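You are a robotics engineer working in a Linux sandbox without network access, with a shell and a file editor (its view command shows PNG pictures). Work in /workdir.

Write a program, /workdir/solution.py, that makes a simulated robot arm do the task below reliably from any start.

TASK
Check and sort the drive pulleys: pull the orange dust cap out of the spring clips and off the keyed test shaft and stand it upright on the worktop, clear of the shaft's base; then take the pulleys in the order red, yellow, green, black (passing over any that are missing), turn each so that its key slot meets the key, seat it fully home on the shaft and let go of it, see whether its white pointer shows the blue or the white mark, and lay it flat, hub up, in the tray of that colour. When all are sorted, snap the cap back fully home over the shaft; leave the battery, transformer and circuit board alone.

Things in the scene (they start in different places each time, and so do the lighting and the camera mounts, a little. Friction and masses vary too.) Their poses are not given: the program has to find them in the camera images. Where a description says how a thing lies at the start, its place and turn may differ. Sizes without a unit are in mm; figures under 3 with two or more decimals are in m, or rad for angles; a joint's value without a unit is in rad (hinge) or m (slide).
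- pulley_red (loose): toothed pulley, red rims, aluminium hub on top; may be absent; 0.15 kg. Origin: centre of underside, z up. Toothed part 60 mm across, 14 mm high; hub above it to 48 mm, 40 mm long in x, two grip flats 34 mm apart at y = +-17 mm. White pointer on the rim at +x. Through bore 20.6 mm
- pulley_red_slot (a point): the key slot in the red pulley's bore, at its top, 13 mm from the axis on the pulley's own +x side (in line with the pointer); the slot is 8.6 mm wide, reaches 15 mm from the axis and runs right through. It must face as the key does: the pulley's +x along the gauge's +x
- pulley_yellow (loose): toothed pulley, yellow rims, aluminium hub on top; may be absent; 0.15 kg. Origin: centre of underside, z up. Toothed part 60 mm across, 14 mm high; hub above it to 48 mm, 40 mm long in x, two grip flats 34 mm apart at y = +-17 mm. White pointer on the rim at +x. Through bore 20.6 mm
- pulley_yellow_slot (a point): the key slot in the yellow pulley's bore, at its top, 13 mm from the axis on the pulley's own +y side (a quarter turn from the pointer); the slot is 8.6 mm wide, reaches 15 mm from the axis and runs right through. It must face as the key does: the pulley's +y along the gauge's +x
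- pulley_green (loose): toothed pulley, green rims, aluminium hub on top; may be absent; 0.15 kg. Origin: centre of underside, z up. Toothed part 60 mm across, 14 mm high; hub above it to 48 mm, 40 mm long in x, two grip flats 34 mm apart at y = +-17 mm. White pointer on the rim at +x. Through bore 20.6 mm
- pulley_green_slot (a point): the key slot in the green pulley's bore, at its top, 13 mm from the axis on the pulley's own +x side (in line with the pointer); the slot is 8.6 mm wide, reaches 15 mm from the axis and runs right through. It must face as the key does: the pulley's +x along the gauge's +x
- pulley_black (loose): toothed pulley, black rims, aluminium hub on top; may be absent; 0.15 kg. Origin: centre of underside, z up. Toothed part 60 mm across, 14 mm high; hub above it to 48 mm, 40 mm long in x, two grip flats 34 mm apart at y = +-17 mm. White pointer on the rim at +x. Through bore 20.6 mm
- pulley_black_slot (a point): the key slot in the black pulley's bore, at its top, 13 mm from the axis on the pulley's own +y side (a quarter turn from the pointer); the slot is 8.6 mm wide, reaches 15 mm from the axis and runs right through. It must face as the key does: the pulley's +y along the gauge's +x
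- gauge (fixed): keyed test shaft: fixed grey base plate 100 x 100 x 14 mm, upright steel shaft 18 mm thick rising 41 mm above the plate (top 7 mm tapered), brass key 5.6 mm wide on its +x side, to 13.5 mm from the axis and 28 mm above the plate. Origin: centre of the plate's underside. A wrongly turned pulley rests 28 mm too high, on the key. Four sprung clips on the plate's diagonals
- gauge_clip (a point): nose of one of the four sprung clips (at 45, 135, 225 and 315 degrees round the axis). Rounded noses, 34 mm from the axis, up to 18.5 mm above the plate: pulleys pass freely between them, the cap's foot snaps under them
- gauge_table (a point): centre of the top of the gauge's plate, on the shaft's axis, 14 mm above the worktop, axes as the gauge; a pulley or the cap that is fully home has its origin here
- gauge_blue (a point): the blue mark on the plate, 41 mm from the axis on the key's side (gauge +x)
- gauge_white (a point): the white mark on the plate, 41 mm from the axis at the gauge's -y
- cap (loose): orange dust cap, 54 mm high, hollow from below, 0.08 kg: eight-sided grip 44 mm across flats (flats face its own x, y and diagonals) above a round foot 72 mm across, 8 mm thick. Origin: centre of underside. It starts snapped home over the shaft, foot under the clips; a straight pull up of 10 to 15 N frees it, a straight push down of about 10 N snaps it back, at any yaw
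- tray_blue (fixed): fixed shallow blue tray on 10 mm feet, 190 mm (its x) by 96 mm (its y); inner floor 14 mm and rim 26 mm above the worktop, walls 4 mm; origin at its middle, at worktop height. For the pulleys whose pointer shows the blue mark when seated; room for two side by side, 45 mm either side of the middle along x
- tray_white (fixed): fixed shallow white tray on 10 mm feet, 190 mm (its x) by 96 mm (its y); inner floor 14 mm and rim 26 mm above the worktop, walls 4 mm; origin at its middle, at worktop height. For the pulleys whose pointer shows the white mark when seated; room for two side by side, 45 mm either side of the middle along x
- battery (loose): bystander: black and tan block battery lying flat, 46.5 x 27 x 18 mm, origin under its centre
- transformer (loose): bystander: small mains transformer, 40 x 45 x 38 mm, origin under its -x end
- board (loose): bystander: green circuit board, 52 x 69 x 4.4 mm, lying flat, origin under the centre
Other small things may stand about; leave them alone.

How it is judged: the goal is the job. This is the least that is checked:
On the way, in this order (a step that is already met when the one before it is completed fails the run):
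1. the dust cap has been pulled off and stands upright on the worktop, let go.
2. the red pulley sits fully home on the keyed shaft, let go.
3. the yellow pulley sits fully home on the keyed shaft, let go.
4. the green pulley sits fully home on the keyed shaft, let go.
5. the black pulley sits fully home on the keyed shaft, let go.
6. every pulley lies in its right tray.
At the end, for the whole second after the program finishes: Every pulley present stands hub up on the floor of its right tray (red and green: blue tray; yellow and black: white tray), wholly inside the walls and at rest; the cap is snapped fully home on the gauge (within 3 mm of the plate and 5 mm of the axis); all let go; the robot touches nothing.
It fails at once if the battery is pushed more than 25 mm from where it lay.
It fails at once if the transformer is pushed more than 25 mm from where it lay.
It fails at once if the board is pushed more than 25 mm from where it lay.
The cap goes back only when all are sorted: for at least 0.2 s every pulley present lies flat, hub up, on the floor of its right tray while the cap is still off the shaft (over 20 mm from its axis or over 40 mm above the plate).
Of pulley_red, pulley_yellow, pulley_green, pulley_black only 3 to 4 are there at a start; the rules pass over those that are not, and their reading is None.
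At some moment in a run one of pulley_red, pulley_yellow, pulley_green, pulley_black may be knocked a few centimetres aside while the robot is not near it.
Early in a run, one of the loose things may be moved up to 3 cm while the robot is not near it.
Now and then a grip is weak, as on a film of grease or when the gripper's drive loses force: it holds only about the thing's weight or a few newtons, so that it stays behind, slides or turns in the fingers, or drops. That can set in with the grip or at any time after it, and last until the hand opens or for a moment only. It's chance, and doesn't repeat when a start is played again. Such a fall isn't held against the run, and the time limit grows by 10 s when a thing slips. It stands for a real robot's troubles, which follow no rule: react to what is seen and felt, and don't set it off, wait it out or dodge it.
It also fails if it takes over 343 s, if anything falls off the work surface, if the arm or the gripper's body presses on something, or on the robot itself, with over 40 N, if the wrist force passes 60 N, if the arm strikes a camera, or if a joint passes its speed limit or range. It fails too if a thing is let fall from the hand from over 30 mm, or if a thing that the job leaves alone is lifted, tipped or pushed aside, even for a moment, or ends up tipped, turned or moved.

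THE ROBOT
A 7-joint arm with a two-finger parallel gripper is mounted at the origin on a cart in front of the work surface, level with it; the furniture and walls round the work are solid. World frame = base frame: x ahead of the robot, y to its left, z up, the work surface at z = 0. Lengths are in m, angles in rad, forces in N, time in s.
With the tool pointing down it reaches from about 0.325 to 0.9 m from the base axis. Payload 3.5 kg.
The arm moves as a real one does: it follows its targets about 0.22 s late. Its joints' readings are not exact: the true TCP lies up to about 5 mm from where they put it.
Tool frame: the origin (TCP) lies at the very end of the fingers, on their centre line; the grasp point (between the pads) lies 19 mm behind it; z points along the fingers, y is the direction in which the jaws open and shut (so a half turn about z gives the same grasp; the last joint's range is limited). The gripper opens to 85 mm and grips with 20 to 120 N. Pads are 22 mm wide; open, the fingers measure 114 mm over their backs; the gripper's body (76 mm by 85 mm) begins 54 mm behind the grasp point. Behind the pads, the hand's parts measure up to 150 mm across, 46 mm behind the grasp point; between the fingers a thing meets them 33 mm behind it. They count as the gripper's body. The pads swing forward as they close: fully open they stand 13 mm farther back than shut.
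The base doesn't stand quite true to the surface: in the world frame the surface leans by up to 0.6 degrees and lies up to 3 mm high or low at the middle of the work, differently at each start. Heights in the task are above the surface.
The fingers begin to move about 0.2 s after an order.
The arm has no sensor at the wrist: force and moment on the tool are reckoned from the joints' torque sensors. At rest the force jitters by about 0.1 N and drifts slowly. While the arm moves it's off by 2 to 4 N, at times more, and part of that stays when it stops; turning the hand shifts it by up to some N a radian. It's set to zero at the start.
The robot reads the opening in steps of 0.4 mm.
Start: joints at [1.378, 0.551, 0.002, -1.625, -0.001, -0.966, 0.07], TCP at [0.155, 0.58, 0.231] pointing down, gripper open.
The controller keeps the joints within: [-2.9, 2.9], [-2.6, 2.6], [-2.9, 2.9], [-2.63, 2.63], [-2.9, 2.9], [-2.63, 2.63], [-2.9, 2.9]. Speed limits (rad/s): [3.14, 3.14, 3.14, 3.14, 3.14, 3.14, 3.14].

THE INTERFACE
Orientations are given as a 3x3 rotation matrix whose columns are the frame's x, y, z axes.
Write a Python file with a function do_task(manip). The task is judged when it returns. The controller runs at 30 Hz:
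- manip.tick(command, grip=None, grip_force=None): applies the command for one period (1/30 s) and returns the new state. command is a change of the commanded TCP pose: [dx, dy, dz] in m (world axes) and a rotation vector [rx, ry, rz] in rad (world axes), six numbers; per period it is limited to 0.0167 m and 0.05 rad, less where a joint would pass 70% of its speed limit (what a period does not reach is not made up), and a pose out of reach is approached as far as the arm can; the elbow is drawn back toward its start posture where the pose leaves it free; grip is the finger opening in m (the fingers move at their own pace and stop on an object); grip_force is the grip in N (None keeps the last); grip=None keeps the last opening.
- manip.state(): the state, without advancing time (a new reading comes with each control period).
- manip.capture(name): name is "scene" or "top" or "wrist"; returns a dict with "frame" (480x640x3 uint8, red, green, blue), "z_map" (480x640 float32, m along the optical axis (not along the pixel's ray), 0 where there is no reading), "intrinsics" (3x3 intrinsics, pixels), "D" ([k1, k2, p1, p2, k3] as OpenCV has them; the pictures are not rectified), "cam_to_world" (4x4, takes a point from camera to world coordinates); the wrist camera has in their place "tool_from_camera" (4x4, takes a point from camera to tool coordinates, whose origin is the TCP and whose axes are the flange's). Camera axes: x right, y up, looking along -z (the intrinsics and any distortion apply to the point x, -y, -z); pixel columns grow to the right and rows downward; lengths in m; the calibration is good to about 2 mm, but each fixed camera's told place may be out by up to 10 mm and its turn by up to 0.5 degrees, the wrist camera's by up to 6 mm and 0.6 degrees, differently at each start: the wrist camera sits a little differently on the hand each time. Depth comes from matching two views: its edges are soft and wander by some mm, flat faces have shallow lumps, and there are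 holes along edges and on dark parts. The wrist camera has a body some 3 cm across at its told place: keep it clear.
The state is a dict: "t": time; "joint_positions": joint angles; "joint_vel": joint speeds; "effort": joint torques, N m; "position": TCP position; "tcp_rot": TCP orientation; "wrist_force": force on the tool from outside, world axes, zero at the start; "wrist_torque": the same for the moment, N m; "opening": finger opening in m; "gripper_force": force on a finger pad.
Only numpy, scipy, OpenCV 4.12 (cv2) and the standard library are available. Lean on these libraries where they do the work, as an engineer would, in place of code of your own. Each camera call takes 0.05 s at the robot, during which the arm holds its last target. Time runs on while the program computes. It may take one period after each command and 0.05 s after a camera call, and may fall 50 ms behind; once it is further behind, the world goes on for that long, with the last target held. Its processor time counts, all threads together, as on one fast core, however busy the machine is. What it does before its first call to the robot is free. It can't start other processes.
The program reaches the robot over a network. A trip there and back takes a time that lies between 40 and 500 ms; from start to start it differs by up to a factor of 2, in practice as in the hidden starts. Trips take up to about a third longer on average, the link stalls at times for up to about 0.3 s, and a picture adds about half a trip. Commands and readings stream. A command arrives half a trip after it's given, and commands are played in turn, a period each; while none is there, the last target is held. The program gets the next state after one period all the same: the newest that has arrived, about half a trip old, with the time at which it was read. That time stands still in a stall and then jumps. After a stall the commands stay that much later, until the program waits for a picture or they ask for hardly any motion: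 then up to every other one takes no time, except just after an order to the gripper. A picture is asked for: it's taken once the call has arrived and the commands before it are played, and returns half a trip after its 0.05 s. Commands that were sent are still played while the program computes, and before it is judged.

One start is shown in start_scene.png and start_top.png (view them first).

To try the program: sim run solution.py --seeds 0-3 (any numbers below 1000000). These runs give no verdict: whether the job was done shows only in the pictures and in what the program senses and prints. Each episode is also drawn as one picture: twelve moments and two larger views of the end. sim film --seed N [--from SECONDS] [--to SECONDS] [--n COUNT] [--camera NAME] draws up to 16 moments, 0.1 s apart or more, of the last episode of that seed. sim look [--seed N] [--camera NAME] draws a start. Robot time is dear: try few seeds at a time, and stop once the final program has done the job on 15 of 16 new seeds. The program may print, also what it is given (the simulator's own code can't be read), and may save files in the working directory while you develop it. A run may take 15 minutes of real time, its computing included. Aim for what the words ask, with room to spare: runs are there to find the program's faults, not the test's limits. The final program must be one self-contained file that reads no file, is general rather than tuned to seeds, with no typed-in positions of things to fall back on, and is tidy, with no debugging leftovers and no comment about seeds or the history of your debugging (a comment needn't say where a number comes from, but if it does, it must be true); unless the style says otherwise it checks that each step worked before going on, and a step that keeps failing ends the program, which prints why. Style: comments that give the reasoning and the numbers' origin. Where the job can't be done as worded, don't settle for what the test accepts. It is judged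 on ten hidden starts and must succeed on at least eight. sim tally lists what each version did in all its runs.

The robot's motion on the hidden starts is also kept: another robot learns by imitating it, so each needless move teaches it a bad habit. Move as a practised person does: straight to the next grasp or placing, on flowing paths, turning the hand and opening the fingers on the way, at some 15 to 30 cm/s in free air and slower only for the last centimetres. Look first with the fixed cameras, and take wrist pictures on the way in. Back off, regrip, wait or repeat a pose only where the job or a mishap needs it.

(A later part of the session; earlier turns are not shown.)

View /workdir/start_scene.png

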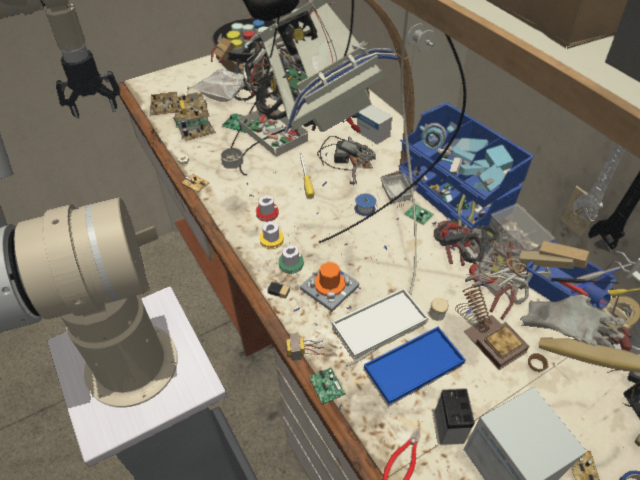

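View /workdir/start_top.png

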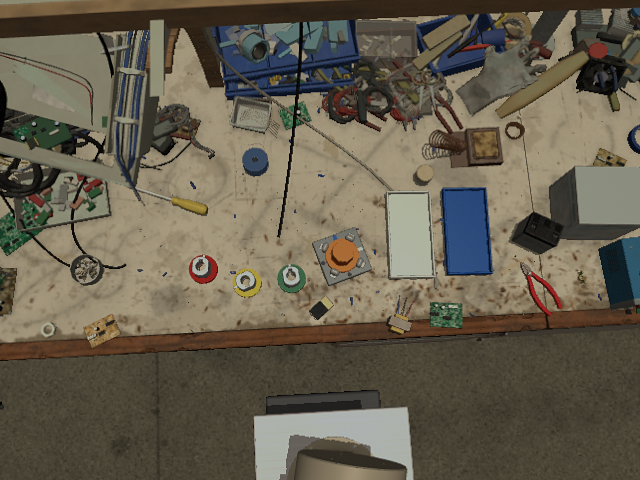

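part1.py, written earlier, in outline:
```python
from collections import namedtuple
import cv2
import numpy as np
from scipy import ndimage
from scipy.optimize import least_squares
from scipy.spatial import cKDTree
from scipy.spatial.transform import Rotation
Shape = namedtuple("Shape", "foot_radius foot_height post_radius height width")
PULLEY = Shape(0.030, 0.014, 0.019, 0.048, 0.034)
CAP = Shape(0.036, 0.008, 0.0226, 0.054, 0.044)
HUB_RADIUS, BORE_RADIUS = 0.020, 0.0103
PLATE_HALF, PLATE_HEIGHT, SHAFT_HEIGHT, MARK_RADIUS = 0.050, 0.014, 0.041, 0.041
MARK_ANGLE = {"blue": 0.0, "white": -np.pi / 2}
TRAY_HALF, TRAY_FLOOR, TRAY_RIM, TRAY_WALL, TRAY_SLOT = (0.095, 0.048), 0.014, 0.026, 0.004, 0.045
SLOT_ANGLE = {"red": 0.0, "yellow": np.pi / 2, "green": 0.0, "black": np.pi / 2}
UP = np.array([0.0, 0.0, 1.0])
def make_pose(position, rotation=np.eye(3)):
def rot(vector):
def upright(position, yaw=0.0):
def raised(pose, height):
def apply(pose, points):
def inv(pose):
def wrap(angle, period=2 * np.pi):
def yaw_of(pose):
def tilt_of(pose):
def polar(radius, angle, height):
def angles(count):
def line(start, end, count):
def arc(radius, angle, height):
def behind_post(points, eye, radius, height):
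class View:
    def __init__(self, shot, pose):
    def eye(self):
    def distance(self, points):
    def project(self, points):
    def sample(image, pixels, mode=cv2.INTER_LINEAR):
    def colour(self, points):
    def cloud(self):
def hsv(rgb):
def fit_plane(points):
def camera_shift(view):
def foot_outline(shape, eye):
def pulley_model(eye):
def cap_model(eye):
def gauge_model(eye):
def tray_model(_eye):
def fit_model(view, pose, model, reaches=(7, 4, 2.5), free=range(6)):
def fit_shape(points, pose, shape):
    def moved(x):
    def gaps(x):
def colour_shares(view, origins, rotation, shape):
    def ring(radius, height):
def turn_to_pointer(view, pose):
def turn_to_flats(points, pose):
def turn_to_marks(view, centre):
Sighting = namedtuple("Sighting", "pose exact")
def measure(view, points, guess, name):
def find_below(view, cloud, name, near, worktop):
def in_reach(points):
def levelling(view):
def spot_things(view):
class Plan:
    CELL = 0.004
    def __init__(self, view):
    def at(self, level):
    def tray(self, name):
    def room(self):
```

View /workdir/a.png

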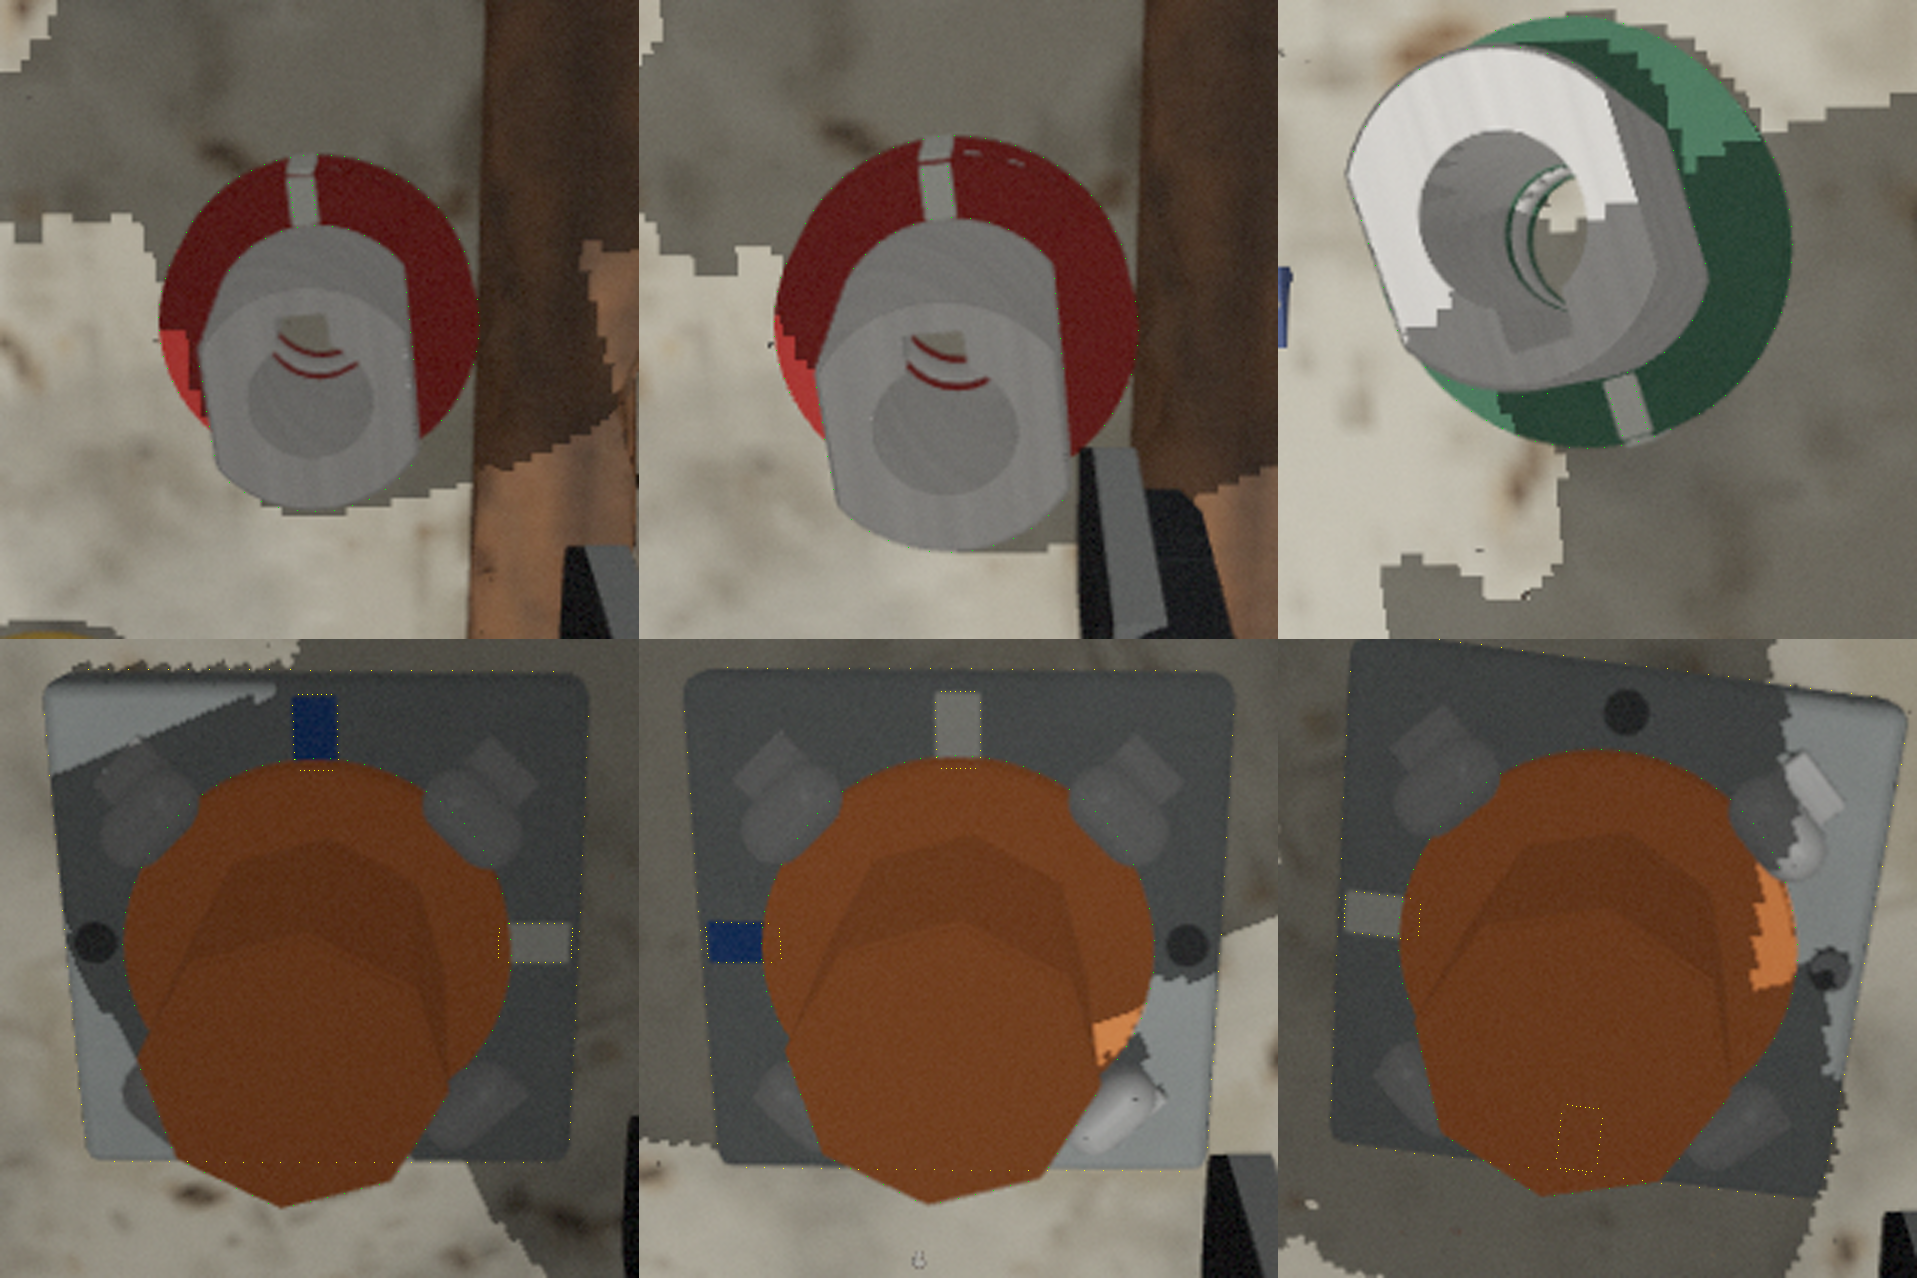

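```bash
cd /workdir; cat > mk.sh <<'E'
cat part1.py part2.py > solution.py; cat solution.py rec.py > dev.py
E
sh mk.sh; time sim run dev.py --seeds 3
```

```text
seed 3: ran (22.43 s, 0.17 s of it while the program computed)
  peaks (forces smoothed over 0.04 s; joint_speed as a share of its limit): {'wrist_N': 9.47, 'joint_speed': 0.21}
  printed:
       0.0 s  found red, yellow, green, black
       9.3 s  taking off cap: something is in its place
      11.4 s  taking off cap: something is in its place
      13.2 s  taking off cap: something is in its place
      16.4 s  taking off cap: something is in its place
      18.5 s  taking off cap: something is in its place
      20.7 s  taking off cap: something is in its place
    Stopped: 6 tries failed; the last was taking off cap: something is in its place
    id 2069345 shift [-0.2 -0.6  3.4] map [-6.7 11.3 -1.3]
seed 3 drawn, picture: /workdir/pics/film_18_3.png
1 run

real	0m55.914s
user	0m0.036s
sys	0m0.008s
```

```bash
cd /workdir; cat > show.py <<'E'
from part1 import *
import part1,util,pickle,sys
d=pickle.load(open(f'data/r_{sys.argv[1]}.pkl','rb'));log=d['log']
t0,t1=(float(sys.argv[2]),float(sys.argv[3])) if len(sys.argv)>3 else (0,999)
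log=[l for l in log if t0<=l['t']<=t1]
A=lambda k:np.array([l[k] for l in log]);t=A('t')
sp=np.r_[0,np.linalg.norm(np.diff(A('position'),axis=0),axis=1)/np.maximum(np.diff(t),.02)]
util.plot([('z',t,np.c_[A('position')[:,2],A('q')[:,2]]),('speed',t,sp),('F',t,A('wrist_force')),('op',t,A('opening')),('gf',t,A('gripper_force')),('q',t,A('joint_positions'))],'b.png',W=1900,H=200)
ims=[]
for i,p in enumerate(d['pics']):
    if not t0<=p['state']['t']<=t1 or (p['name']!='wrist' and len(sys.argv)<5): continue
    im=p['frame'][...,::-1].copy();txt=f"{i} {p['state']['t']:.1f}"
    for e in d['ev']:
        if e['pic']==i:
            v=View(p,e['cam']);pts=getattr(part1,e['model'])(apply(inv(e['pose']),v.eye))[0][:,:3]
            for u in v.project(apply(e['pose'],pts)): cv2.circle(im,tuple(np.round(u).astype(int).tolist()),1,(0,255,0),-1)
            txt+=f" {e['model'][:3]} {e['matched']:.2f}"
    cv2.putText(im,txt,(5,25),0,.8,(0,255,255),2);ims.append(im)
n=3 if len(ims)<=9 else 5
while len(ims)%n: ims.append(ims[0]*0)
im=np.vstack([np.hstack(ims[i:i+n]) for i in range(0,len(ims),n)])
cv2.imwrite('a.png',cv2.resize(im,None,fx=3/n,fy=3/n,interpolation=cv2.INTER_AREA))
E
python3 show.py 2069345
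```

View /workdir/a.png

View /workdir/b.png

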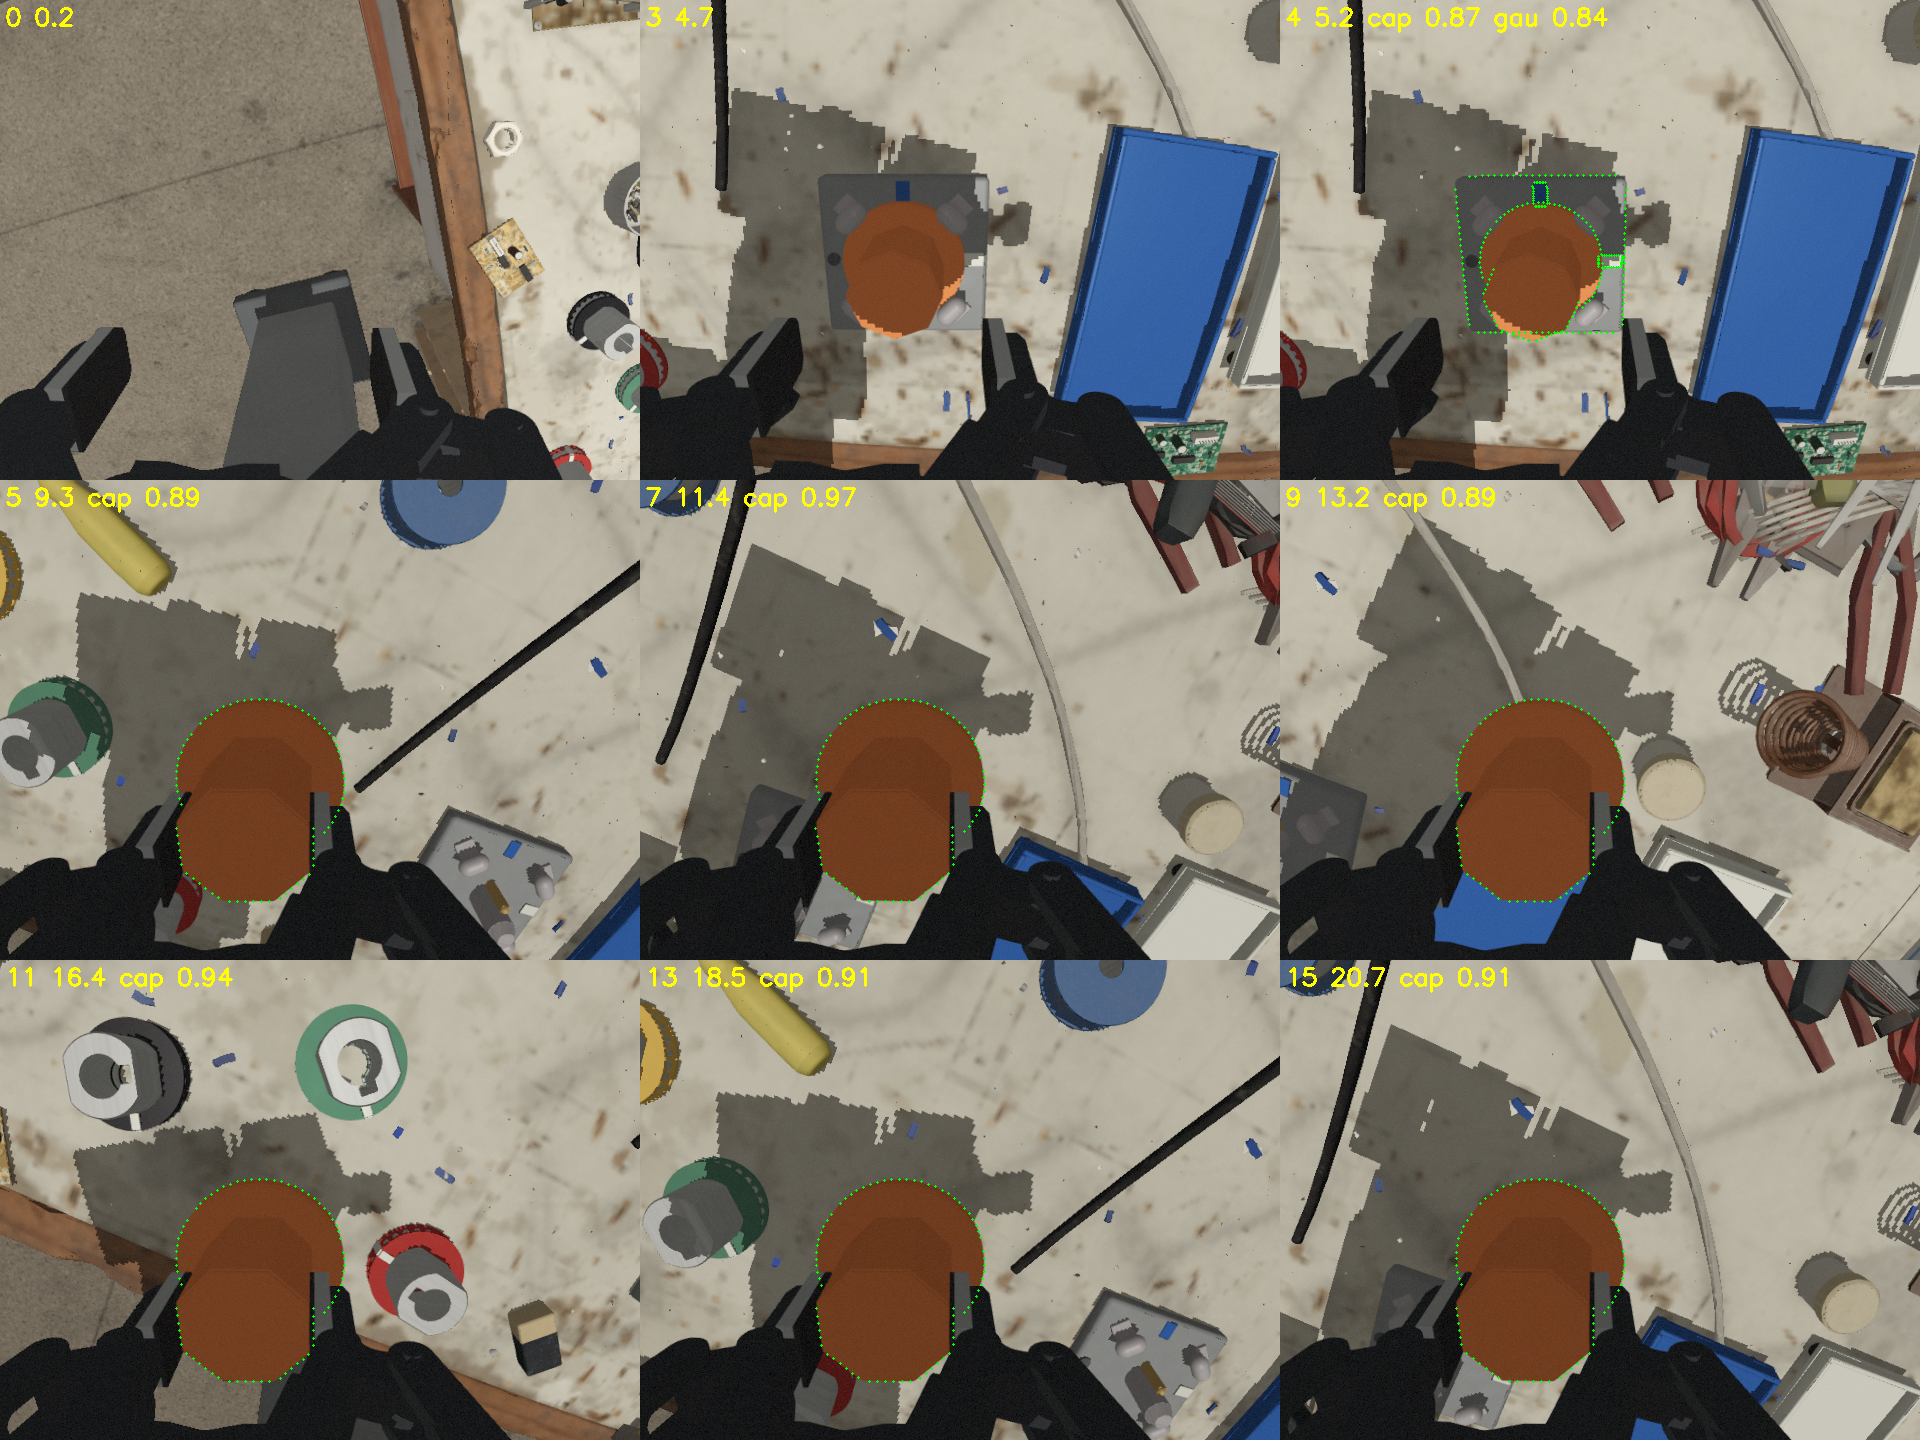

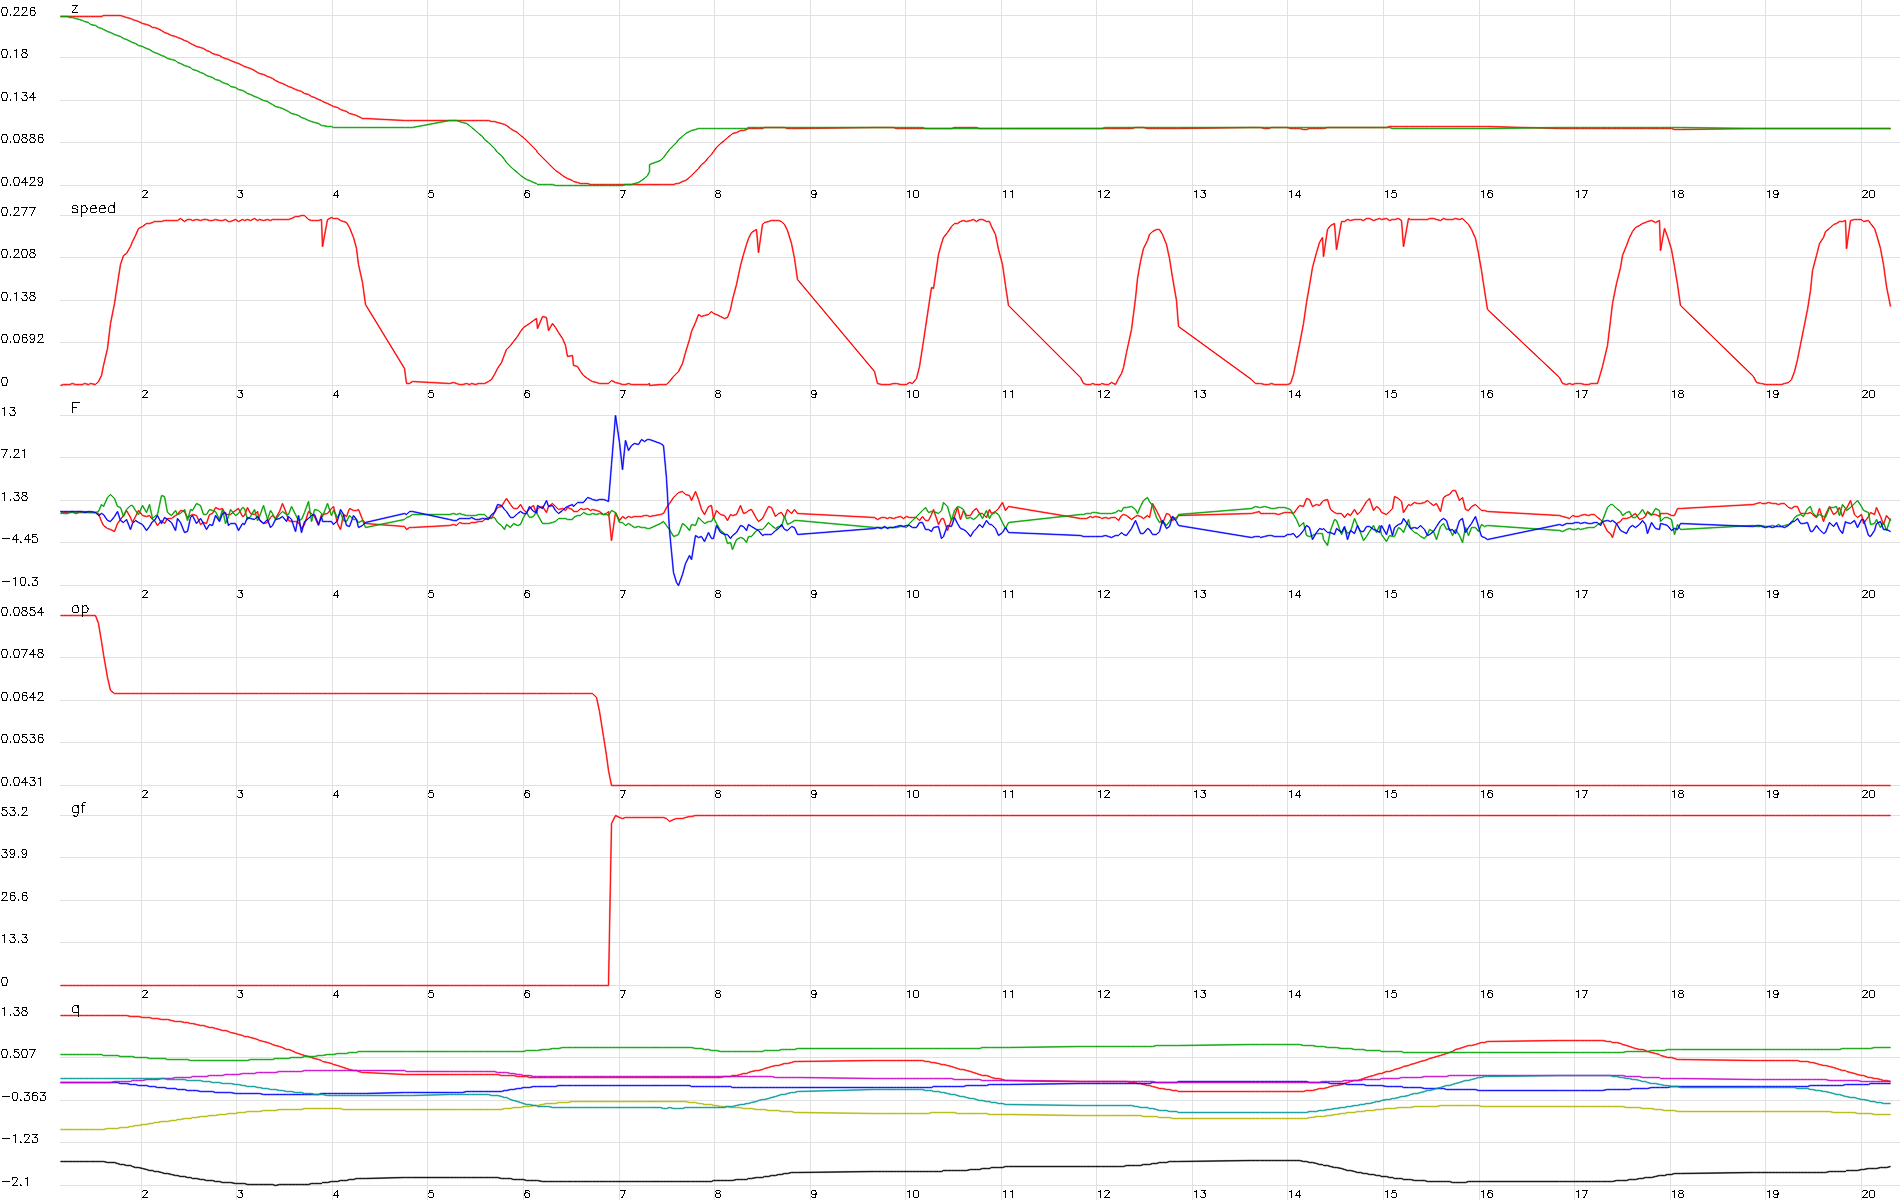

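```bash
cd /workdir; cat > v9.py <<'E'
import pickle,numpy as np
from scipy.optimize import least_squares
from scipy import signal
def fit(log,cmd,name):
    t=np.array([l['t'] for l in log]);P=np.array([l['position'] for l in log]);t=t-t[0]
    dt=1/600;tt=np.arange(0,t[-1]+1,dt);C=cmd[np.minimum((tt*30).astype(int),len(cmd)-1)]-cmd[0]
    def sim(x,mode):
        den=np.polymul([x[1],1],[x[2],1]) if mode==0 else [x[1]**2,2*x[2]*x[1],1]
        b,a=signal.bilinear([1],den,1/dt);y=signal.lfilter(b,a,C,axis=0)
        return np.stack([np.interp(t-x[0],tt,y[:,k]) for k in range(3)],1)+P[0]
    for mode,x0 in((0,[.1,.12,.05]),(1,[.1,.08,1])):
        r=least_squares(lambda x:(sim(x,mode)-P).ravel()*1e3,x0);print(name,mode,r.x.round(3),r.fun.std().round(3))
log,_=pickle.load(open('data/ex1.pkl','rb'))
for a,b in((135,171),(171,261),(261,300)): fit(log[a:b],np.array([l['cp'] for l in log[a:b]]),'ex')
log=pickle.load(open('data/r_2069345.pkl','rb'))['log']
for a,b in((5.2,6.8),(9.5,11.1),(13.5,16.1),(16.7,18.1)):
    L=[l for l in log if a<l['t']<b];fit(L,np.array([l['q'] for l in L]),'r')
E
python3 v9.py
```

```text
ex 0 [0.209 0.058 0.058] 0.203
ex 1 [0.162 0.103 0.771] 0.181
ex 0 [0.193 0.071 0.071] 0.568
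ex 1 [0.173 0.09  0.898] 0.568
ex 0 [0.239 0.004 0.081] 0.268
ex 1 [0.239 0.019 2.257] 0.268
r 0 [0.271 0.071 0.071] 0.211
r 1 [0.249 0.092 0.877] 0.213
r 0 [0.324 0.078 0.004] 0.325
r 1 [0.323 0.019 2.158] 0.325
r 0 [0.314 0.014 0.085] 0.773
r 1 [0.314 0.034 1.442] 0.773
r 0 [0.312 0.089 0.   ] 0.342
r 1 [0.312 0.009 5.187] 0.342
scipy/optimize/_lsq/trf.py:527: RuntimeWarning: overflow encountered in dot
  cost_new = 0.5 * np.dot(f_new, f_new)
```

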